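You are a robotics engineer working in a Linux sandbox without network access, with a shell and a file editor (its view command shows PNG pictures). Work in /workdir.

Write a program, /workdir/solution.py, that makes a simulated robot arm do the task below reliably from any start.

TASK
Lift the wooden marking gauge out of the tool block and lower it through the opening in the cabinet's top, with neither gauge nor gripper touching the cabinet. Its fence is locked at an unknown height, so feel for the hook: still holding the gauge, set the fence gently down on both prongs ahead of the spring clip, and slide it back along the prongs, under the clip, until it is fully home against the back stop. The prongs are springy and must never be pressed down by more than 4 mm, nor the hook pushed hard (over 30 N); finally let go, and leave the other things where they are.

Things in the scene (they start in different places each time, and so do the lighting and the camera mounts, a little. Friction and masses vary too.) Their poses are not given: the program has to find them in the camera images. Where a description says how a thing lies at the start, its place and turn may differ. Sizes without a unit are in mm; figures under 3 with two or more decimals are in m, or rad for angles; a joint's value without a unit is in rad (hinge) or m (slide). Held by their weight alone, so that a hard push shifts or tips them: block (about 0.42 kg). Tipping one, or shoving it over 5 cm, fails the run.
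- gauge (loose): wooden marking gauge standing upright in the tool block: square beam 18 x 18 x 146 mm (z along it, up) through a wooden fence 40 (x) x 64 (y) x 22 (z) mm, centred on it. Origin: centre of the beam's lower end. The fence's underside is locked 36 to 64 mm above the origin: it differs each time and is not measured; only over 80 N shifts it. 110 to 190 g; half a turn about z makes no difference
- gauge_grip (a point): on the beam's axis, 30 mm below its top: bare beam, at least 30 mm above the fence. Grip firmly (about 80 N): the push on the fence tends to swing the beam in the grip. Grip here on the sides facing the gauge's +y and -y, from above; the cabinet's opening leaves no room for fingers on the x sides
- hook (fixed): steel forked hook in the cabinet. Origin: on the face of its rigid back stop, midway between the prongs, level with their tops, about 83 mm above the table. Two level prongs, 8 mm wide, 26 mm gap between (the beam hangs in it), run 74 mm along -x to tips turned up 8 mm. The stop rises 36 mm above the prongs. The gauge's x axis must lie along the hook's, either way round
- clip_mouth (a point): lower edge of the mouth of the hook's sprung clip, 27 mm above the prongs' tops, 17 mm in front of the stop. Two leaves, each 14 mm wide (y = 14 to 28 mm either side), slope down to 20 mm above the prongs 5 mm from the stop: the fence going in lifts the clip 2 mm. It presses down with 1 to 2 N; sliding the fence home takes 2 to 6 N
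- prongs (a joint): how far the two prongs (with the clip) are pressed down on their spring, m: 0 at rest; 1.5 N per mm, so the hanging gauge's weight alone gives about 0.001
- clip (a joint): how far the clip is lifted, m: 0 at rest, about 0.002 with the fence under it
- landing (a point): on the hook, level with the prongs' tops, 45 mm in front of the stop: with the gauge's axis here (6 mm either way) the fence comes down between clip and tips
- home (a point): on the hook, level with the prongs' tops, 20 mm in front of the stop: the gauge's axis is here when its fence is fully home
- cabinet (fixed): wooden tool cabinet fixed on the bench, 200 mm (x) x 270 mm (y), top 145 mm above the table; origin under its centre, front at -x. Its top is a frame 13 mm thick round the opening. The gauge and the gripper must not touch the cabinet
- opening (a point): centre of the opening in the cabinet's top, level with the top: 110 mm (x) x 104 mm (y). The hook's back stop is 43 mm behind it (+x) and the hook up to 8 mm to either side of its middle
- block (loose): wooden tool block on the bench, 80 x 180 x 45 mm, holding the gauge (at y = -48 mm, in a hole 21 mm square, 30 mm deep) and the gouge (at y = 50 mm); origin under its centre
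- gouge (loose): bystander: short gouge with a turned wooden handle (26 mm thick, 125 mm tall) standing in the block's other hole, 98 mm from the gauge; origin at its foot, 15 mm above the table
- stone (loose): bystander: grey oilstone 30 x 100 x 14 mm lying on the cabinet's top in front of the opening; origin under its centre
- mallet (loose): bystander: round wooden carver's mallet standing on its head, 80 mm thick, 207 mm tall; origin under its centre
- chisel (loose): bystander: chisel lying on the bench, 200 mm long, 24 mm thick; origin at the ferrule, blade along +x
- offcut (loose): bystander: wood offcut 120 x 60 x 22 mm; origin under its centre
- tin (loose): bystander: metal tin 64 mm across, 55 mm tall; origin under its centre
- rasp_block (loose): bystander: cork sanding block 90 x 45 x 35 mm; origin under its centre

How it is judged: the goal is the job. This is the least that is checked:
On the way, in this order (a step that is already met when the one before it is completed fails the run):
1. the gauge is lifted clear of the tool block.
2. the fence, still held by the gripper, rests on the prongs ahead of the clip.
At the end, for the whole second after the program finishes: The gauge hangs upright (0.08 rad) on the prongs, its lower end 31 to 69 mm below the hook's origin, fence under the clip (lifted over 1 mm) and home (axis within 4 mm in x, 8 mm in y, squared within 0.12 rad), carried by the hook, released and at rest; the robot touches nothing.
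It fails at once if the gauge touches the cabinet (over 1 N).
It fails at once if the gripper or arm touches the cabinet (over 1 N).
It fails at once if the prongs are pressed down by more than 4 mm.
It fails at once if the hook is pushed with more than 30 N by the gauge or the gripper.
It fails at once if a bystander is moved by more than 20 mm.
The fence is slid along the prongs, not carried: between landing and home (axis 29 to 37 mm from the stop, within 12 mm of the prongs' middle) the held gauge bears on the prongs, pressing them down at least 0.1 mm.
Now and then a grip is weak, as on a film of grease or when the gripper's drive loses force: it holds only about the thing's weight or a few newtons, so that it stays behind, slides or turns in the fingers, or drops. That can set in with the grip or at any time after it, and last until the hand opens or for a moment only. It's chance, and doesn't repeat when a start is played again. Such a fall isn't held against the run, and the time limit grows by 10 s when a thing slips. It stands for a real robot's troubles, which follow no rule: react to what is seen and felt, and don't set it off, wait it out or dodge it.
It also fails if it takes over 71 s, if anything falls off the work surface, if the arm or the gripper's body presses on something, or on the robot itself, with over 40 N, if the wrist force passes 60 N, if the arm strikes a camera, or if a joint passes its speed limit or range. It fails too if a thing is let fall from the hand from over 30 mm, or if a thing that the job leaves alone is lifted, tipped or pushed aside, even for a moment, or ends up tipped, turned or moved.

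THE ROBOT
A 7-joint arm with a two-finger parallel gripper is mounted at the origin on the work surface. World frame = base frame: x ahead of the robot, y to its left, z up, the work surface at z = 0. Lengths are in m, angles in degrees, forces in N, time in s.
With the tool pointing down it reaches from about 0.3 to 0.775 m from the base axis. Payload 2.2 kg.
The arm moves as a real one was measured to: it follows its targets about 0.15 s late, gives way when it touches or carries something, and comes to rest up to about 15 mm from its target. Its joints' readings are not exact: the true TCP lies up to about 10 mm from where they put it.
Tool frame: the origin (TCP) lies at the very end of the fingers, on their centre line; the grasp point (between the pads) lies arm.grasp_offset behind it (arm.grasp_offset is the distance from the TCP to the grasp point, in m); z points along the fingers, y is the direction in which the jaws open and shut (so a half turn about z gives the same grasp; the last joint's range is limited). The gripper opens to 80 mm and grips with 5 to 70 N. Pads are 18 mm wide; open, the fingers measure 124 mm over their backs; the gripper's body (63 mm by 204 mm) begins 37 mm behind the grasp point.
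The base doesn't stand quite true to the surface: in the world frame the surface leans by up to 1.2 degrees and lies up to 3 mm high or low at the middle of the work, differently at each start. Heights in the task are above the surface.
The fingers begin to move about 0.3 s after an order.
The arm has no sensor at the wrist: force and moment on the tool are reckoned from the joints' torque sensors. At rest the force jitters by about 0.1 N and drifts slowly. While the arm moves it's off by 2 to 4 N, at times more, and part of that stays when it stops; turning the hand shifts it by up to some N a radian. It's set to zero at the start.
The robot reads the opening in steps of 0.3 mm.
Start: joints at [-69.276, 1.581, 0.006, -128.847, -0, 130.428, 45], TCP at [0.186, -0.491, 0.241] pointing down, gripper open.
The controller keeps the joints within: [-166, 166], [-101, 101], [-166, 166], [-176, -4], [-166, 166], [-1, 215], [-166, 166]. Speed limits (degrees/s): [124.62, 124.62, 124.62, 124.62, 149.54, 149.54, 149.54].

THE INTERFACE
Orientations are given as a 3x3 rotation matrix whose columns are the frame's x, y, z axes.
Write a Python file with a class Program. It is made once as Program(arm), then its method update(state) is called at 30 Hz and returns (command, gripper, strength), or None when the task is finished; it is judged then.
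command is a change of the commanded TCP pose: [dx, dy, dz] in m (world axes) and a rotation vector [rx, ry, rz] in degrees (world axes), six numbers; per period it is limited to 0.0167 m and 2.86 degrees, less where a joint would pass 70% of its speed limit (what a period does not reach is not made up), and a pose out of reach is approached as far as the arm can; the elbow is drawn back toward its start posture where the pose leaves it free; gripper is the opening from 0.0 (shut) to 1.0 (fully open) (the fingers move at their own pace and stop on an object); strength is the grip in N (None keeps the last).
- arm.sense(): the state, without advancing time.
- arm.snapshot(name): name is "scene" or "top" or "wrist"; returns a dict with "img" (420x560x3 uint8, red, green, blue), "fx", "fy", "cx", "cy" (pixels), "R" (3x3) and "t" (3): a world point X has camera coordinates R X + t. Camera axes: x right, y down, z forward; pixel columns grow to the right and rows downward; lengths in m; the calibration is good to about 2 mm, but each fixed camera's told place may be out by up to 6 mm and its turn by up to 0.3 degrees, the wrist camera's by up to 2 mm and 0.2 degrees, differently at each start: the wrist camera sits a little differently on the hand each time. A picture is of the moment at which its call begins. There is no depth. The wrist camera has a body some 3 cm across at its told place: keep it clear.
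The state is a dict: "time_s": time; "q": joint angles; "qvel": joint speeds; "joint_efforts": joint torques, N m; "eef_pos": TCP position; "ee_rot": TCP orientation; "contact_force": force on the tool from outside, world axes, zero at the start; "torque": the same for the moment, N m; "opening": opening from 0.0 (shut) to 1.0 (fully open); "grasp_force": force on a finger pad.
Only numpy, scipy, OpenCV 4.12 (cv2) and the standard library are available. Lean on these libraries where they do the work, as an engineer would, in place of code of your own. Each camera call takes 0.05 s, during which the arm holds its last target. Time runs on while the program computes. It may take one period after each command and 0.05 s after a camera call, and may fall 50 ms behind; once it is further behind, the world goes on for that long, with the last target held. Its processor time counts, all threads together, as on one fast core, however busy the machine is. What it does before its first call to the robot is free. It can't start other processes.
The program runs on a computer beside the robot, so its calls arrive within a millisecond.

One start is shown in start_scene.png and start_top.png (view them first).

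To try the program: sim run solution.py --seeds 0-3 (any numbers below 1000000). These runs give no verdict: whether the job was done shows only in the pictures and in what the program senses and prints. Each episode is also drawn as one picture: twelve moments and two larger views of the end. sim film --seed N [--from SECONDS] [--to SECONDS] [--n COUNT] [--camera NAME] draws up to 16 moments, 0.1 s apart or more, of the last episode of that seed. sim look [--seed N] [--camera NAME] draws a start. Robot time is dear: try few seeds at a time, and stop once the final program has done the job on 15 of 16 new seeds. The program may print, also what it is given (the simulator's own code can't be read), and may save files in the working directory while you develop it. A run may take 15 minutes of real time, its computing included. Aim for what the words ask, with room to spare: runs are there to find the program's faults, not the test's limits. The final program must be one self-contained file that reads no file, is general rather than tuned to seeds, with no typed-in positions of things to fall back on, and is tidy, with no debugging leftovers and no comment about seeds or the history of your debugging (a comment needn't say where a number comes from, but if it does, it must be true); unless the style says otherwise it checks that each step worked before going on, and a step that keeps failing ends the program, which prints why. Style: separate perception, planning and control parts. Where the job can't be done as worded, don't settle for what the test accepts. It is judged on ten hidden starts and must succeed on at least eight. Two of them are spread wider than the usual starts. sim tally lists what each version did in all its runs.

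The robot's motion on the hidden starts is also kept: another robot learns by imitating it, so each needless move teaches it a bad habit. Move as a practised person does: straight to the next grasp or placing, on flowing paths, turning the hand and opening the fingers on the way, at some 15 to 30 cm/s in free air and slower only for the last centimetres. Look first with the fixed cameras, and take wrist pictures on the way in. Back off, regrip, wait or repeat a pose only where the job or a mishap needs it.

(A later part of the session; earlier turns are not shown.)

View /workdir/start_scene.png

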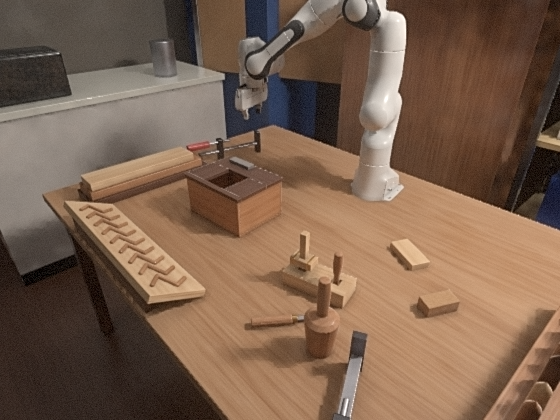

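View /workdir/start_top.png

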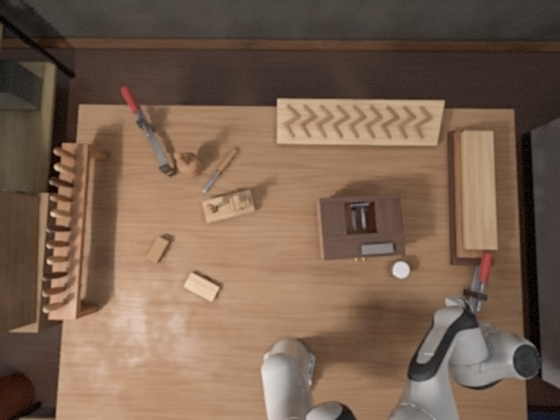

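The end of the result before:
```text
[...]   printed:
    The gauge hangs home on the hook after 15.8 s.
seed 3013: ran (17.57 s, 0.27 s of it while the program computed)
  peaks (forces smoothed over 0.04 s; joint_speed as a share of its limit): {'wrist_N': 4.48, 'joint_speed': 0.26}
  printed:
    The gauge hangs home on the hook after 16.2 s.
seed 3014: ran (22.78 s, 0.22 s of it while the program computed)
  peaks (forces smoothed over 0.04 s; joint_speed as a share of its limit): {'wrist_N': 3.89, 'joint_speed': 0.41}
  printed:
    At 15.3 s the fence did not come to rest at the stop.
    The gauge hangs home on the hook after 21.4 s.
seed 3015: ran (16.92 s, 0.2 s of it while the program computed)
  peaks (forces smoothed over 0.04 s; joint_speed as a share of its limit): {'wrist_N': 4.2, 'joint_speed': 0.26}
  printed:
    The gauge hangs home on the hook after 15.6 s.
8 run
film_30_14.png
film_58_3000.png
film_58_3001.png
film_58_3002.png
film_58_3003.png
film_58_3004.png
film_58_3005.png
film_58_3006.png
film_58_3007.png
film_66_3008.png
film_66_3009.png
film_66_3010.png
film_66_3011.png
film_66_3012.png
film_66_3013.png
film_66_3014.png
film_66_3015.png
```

```bash
cd /workdir && python3 -c "
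import cv2,numpy as np
fs=['pics/film_58_%d.png'%s for s in range(3000,3008)]+['pics/film_66_%d.png'%s for s in range(3008,3016)]
ims=[cv2.imread(f) for f in fs]
print([i.shape for i in ims][:2])
def sheet(sl,name):
    t=[]
    for s,i in zip(range(3000,3016),ims):
        c=cv2.resize(i[675:,sl],(480,360));cv2.putText(c,str(s),(5,50),0,0.8,(0,0,255),2);t.append(c)
    cv2.imwrite(name,np.vstack([np.hstack(t[k*4:k*4+4]) for k in range(4)]))
sheet(slice(0,600),'endw.png');sheet(slice(600,1200),'endt.png')
"; sim tally | tail -30; cat p_head.py p_perc.py p_ctrl.py p_task.py | cmp - solution.py; wc solution.py
```

View /workdir/endw.png

View /workdir/endt.png

```text
[(1125, 1200, 3), (1125, 1200, 3)]
version 1, grab.py: 12 runs, on seeds 0-11; peak wrist force 0 N, highest fall 0 mm, largest shift of a thing to be left alone 0 mm
version 2, explore.py: 2 runs, on seeds 3-4; peak wrist force 3 N, highest fall 0 mm, largest shift of a thing to be left alone 0 mm
version 3, dev.py: 1 runs, on seeds 3; peak wrist force 6 N, highest fall 0 mm, largest shift of a thing to be left alone 2 mm
version 4, dev.py: 4 runs, on seeds 0-2,4; peak wrist force 5 N, highest fall 0 mm, largest shift of a thing to be left alone 0 mm
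version 5, dev.py: 8 runs, on seeds 4-11; peak wrist force 5 N, highest fall 0 mm, largest shift of a thing to be left alone 0 mm
version 6, dev.py: 4 runs, on seeds 12-15; peak wrist force 4 N, highest fall 24 mm, largest shift of a thing to be left alone 0 mm
version 7, dev.py: 11 runs, on seeds 16-18,100-107; peak wrist force 5 N, highest fall 0 mm, largest shift of a thing to be left alone 0 mm
version 8, dev.py: 8 runs, on seeds 100,200-206; peak wrist force 5 N, highest fall 0 mm, largest shift of a thing to be left alone 0 mm
version 9, solution.py as it stands: 16 runs, on seeds 3000-3015; peak wrist force 5 N, highest fall 0 mm, largest shift of a thing to be left alone 1 mm
 1090  6316 50653 solution.py
```

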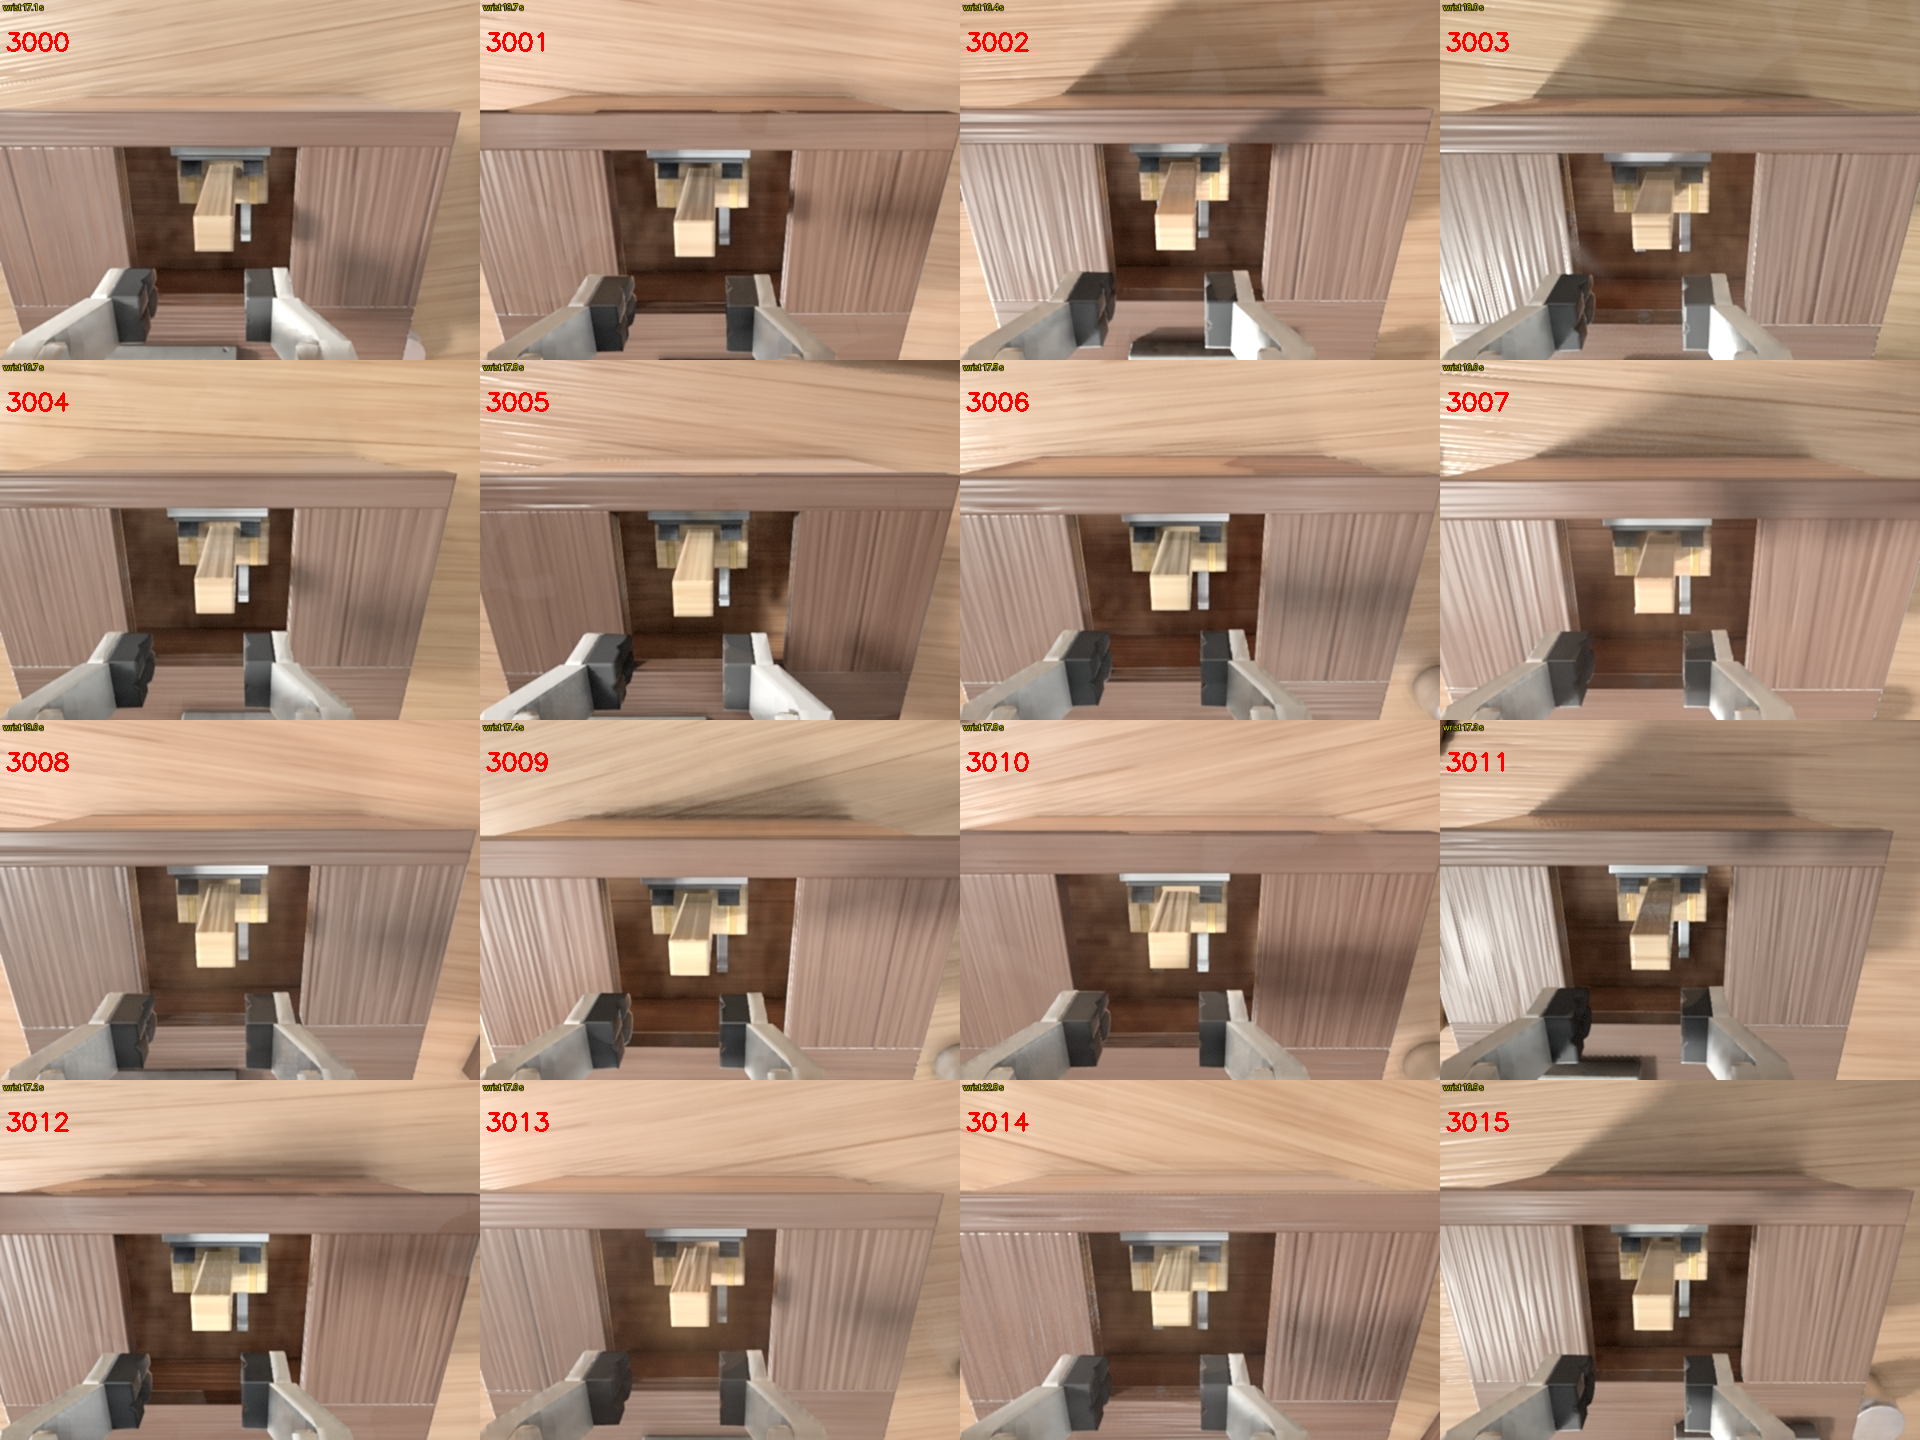

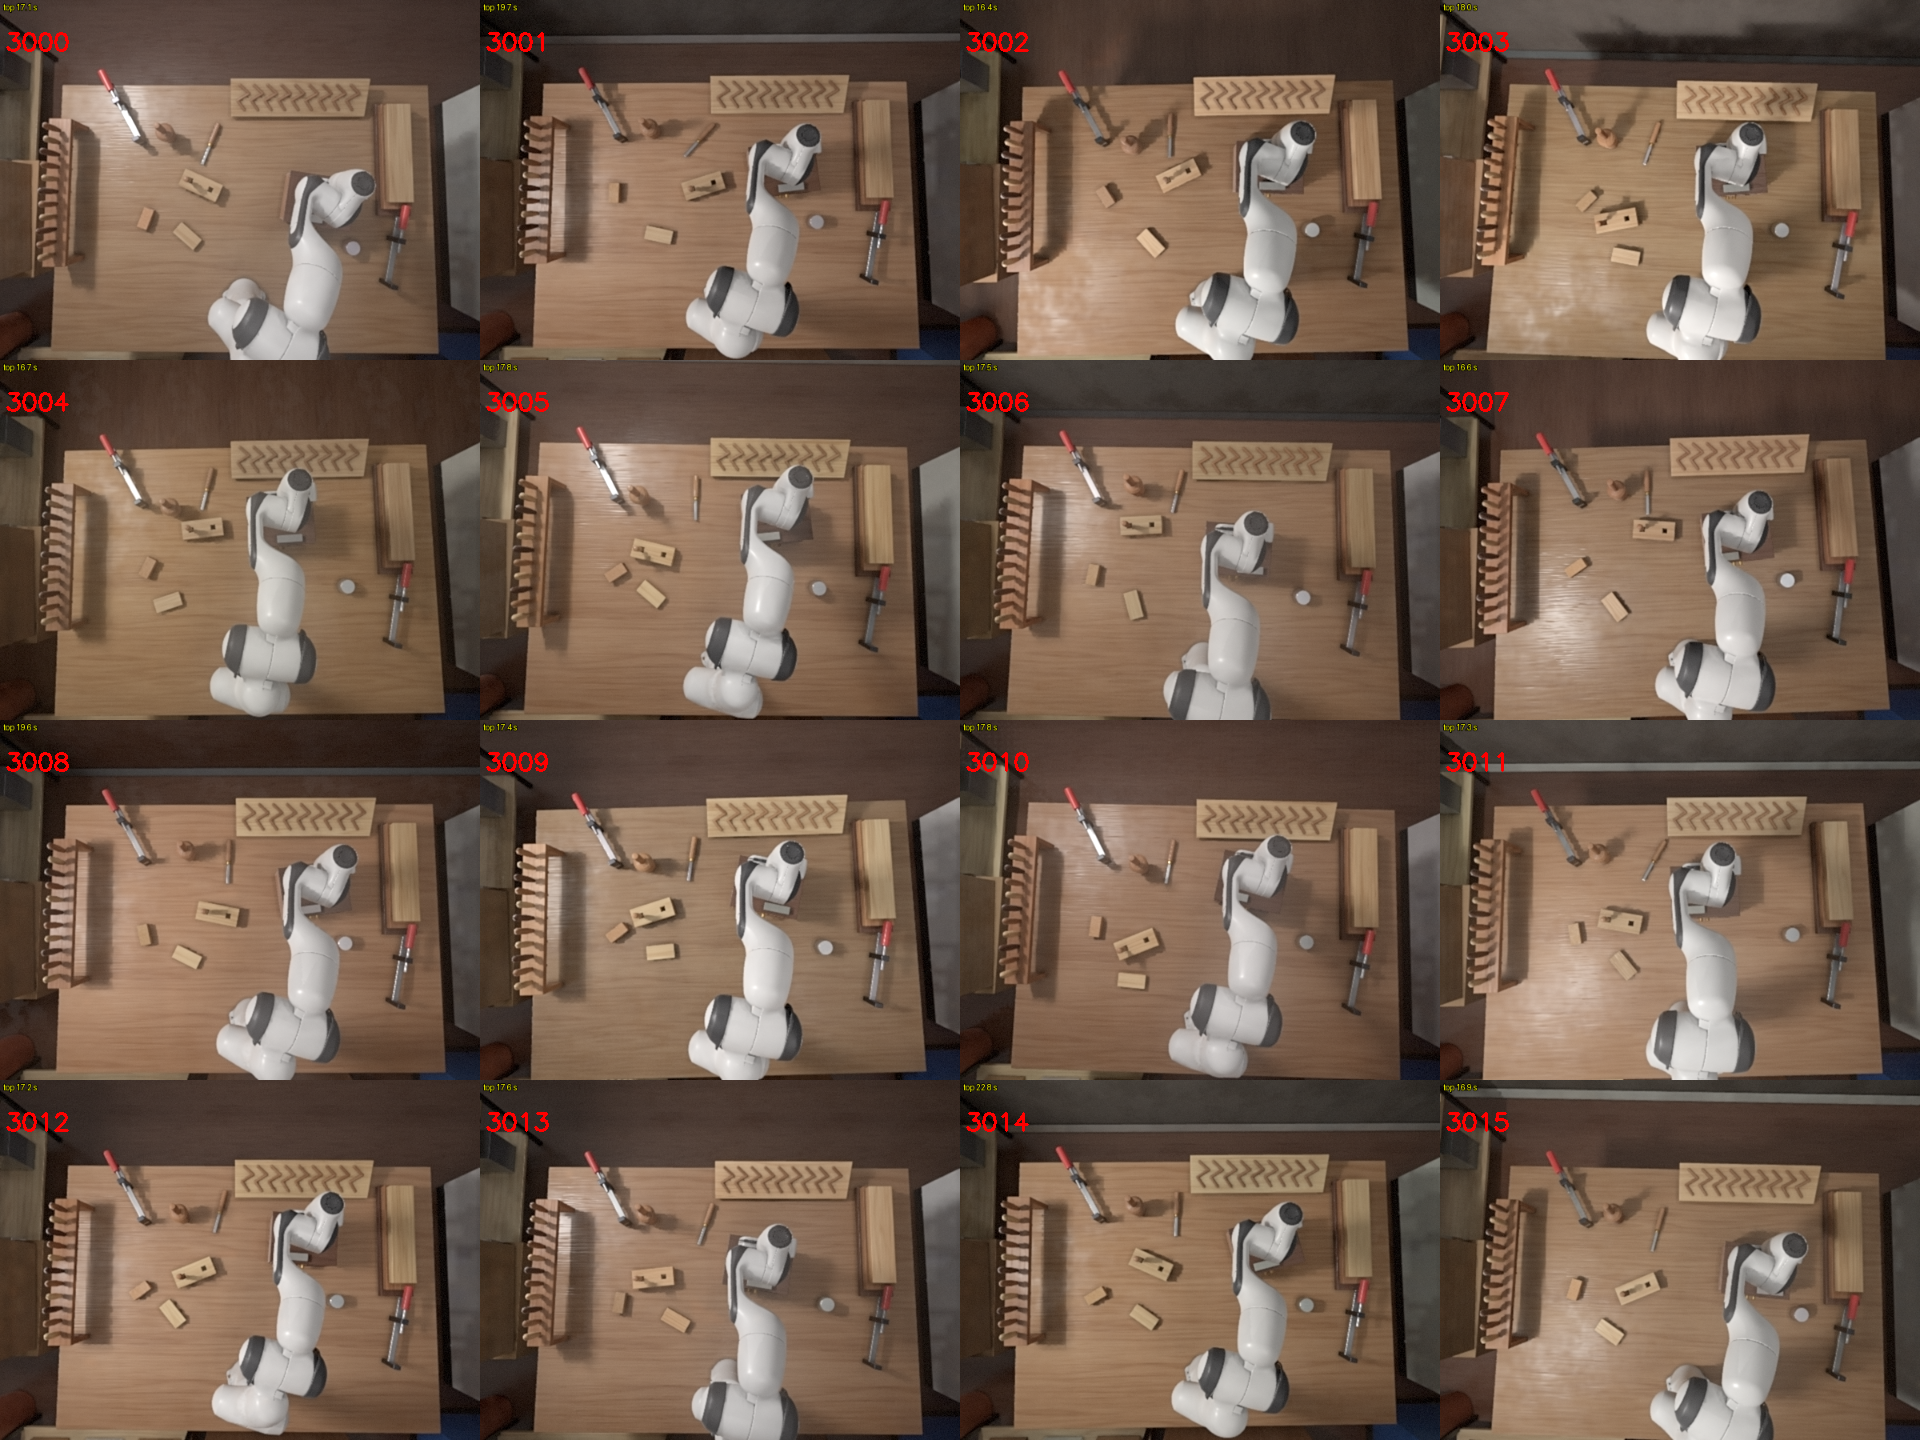

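```bash
cd /workdir && sim film --seed 3001 --from 4.5 --to 8 --n 12 --camera wrist; sim film --seed 3008 --from 9.5 --to 14 --n 12 --camera wrist; sim film --seed 3014 --from 11.5 --to 20 --n 16 --camera wrist
```

```text
picture: /workdir/pics/part_0_3001.png
picture: /workdir/pics/part_1_3008.png
picture: /workdir/pics/part_2_3014.png
```

View /workdir/pics/part_0_3001.png

View /workdir/pics/part_1_3008.png

View /workdir/pics/part_2_3014.png

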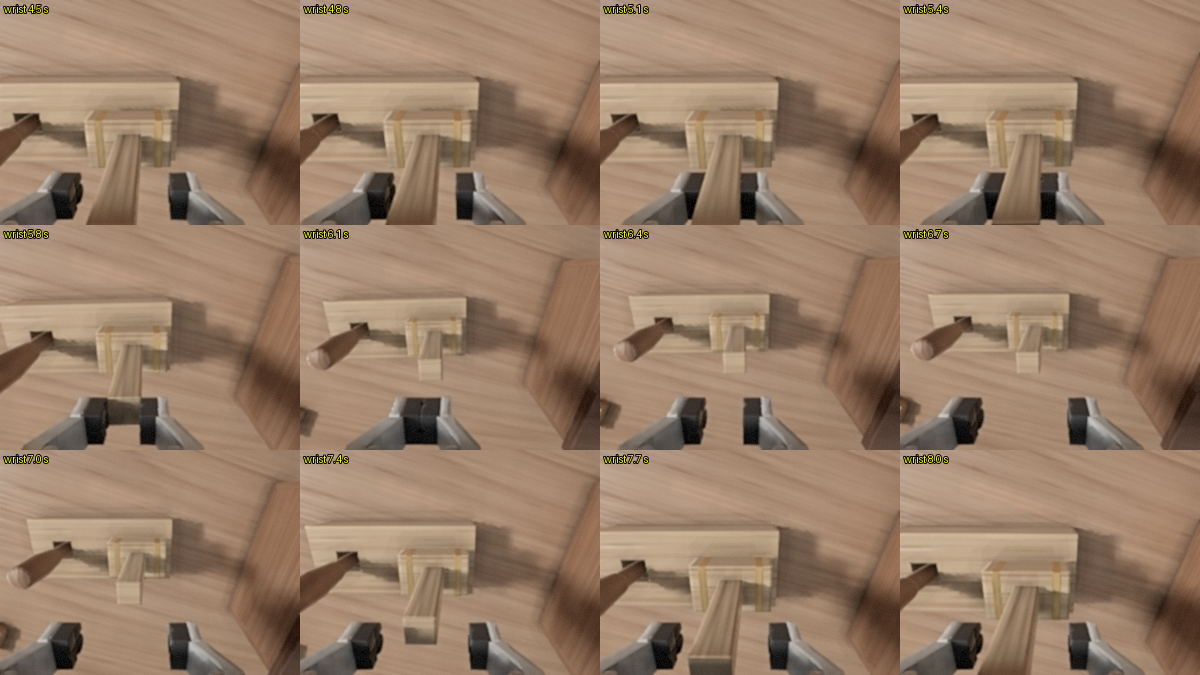

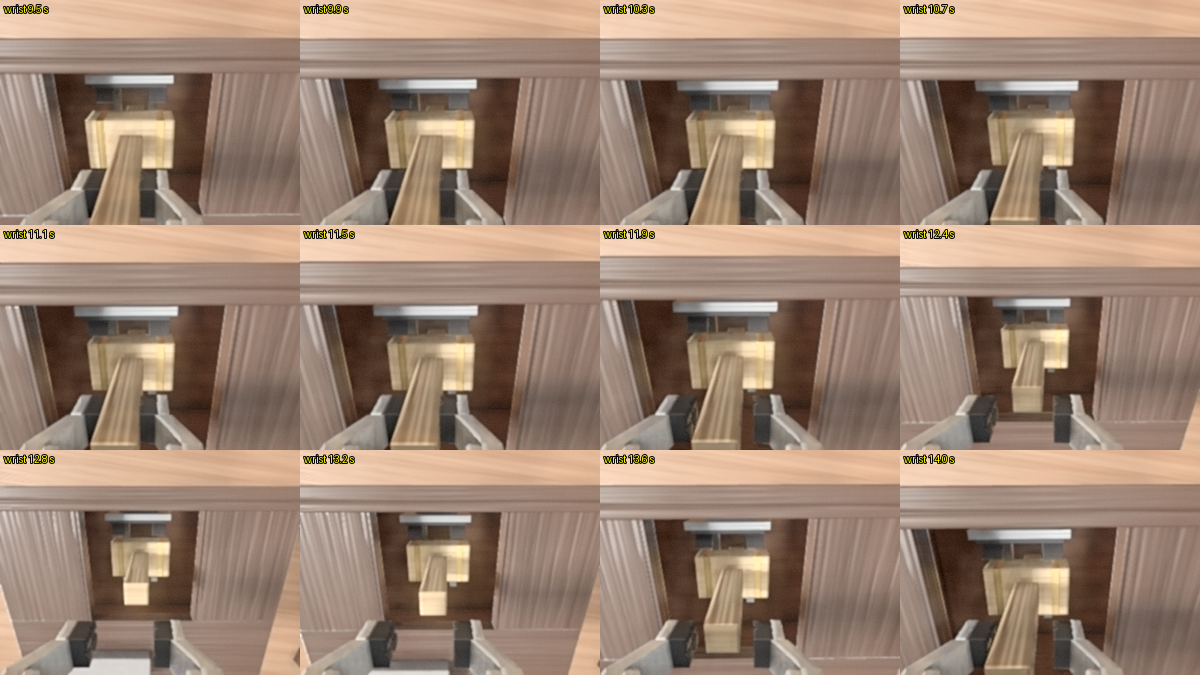

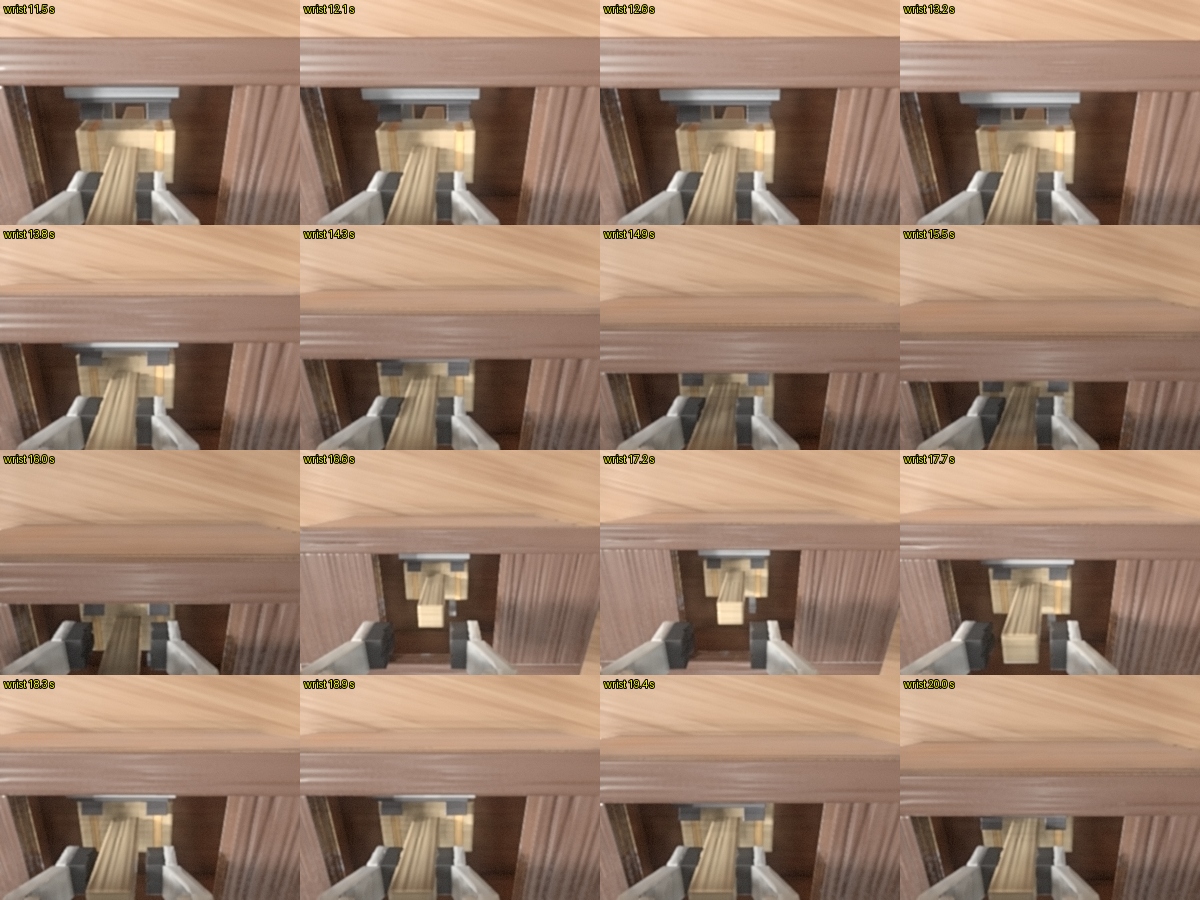

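```bash
cd /workdir && python3 -m py_compile solution.py && grep -n -i -E "seed|debug|open\(|imwrite|np\.(load|save)|^import|^from|print\(" solution.py; ls fault.json 2>&1
```

```text
8:from collections import deque, namedtuple
9:from itertools import product
11:import cv2
12:import numpy as np
13:from scipy.ndimage import gaussian_filter1d
14:from scipy.spatial.transform import Rotation
781:            print("Stopped:", failure)
808:                print(f"At {self.time:.1f} s {slip}.")
814:                print(f"The gauge hangs home on the hook after {self.time:.1f} s.")
ls: cannot access 'fault.json': No such file or directory
```

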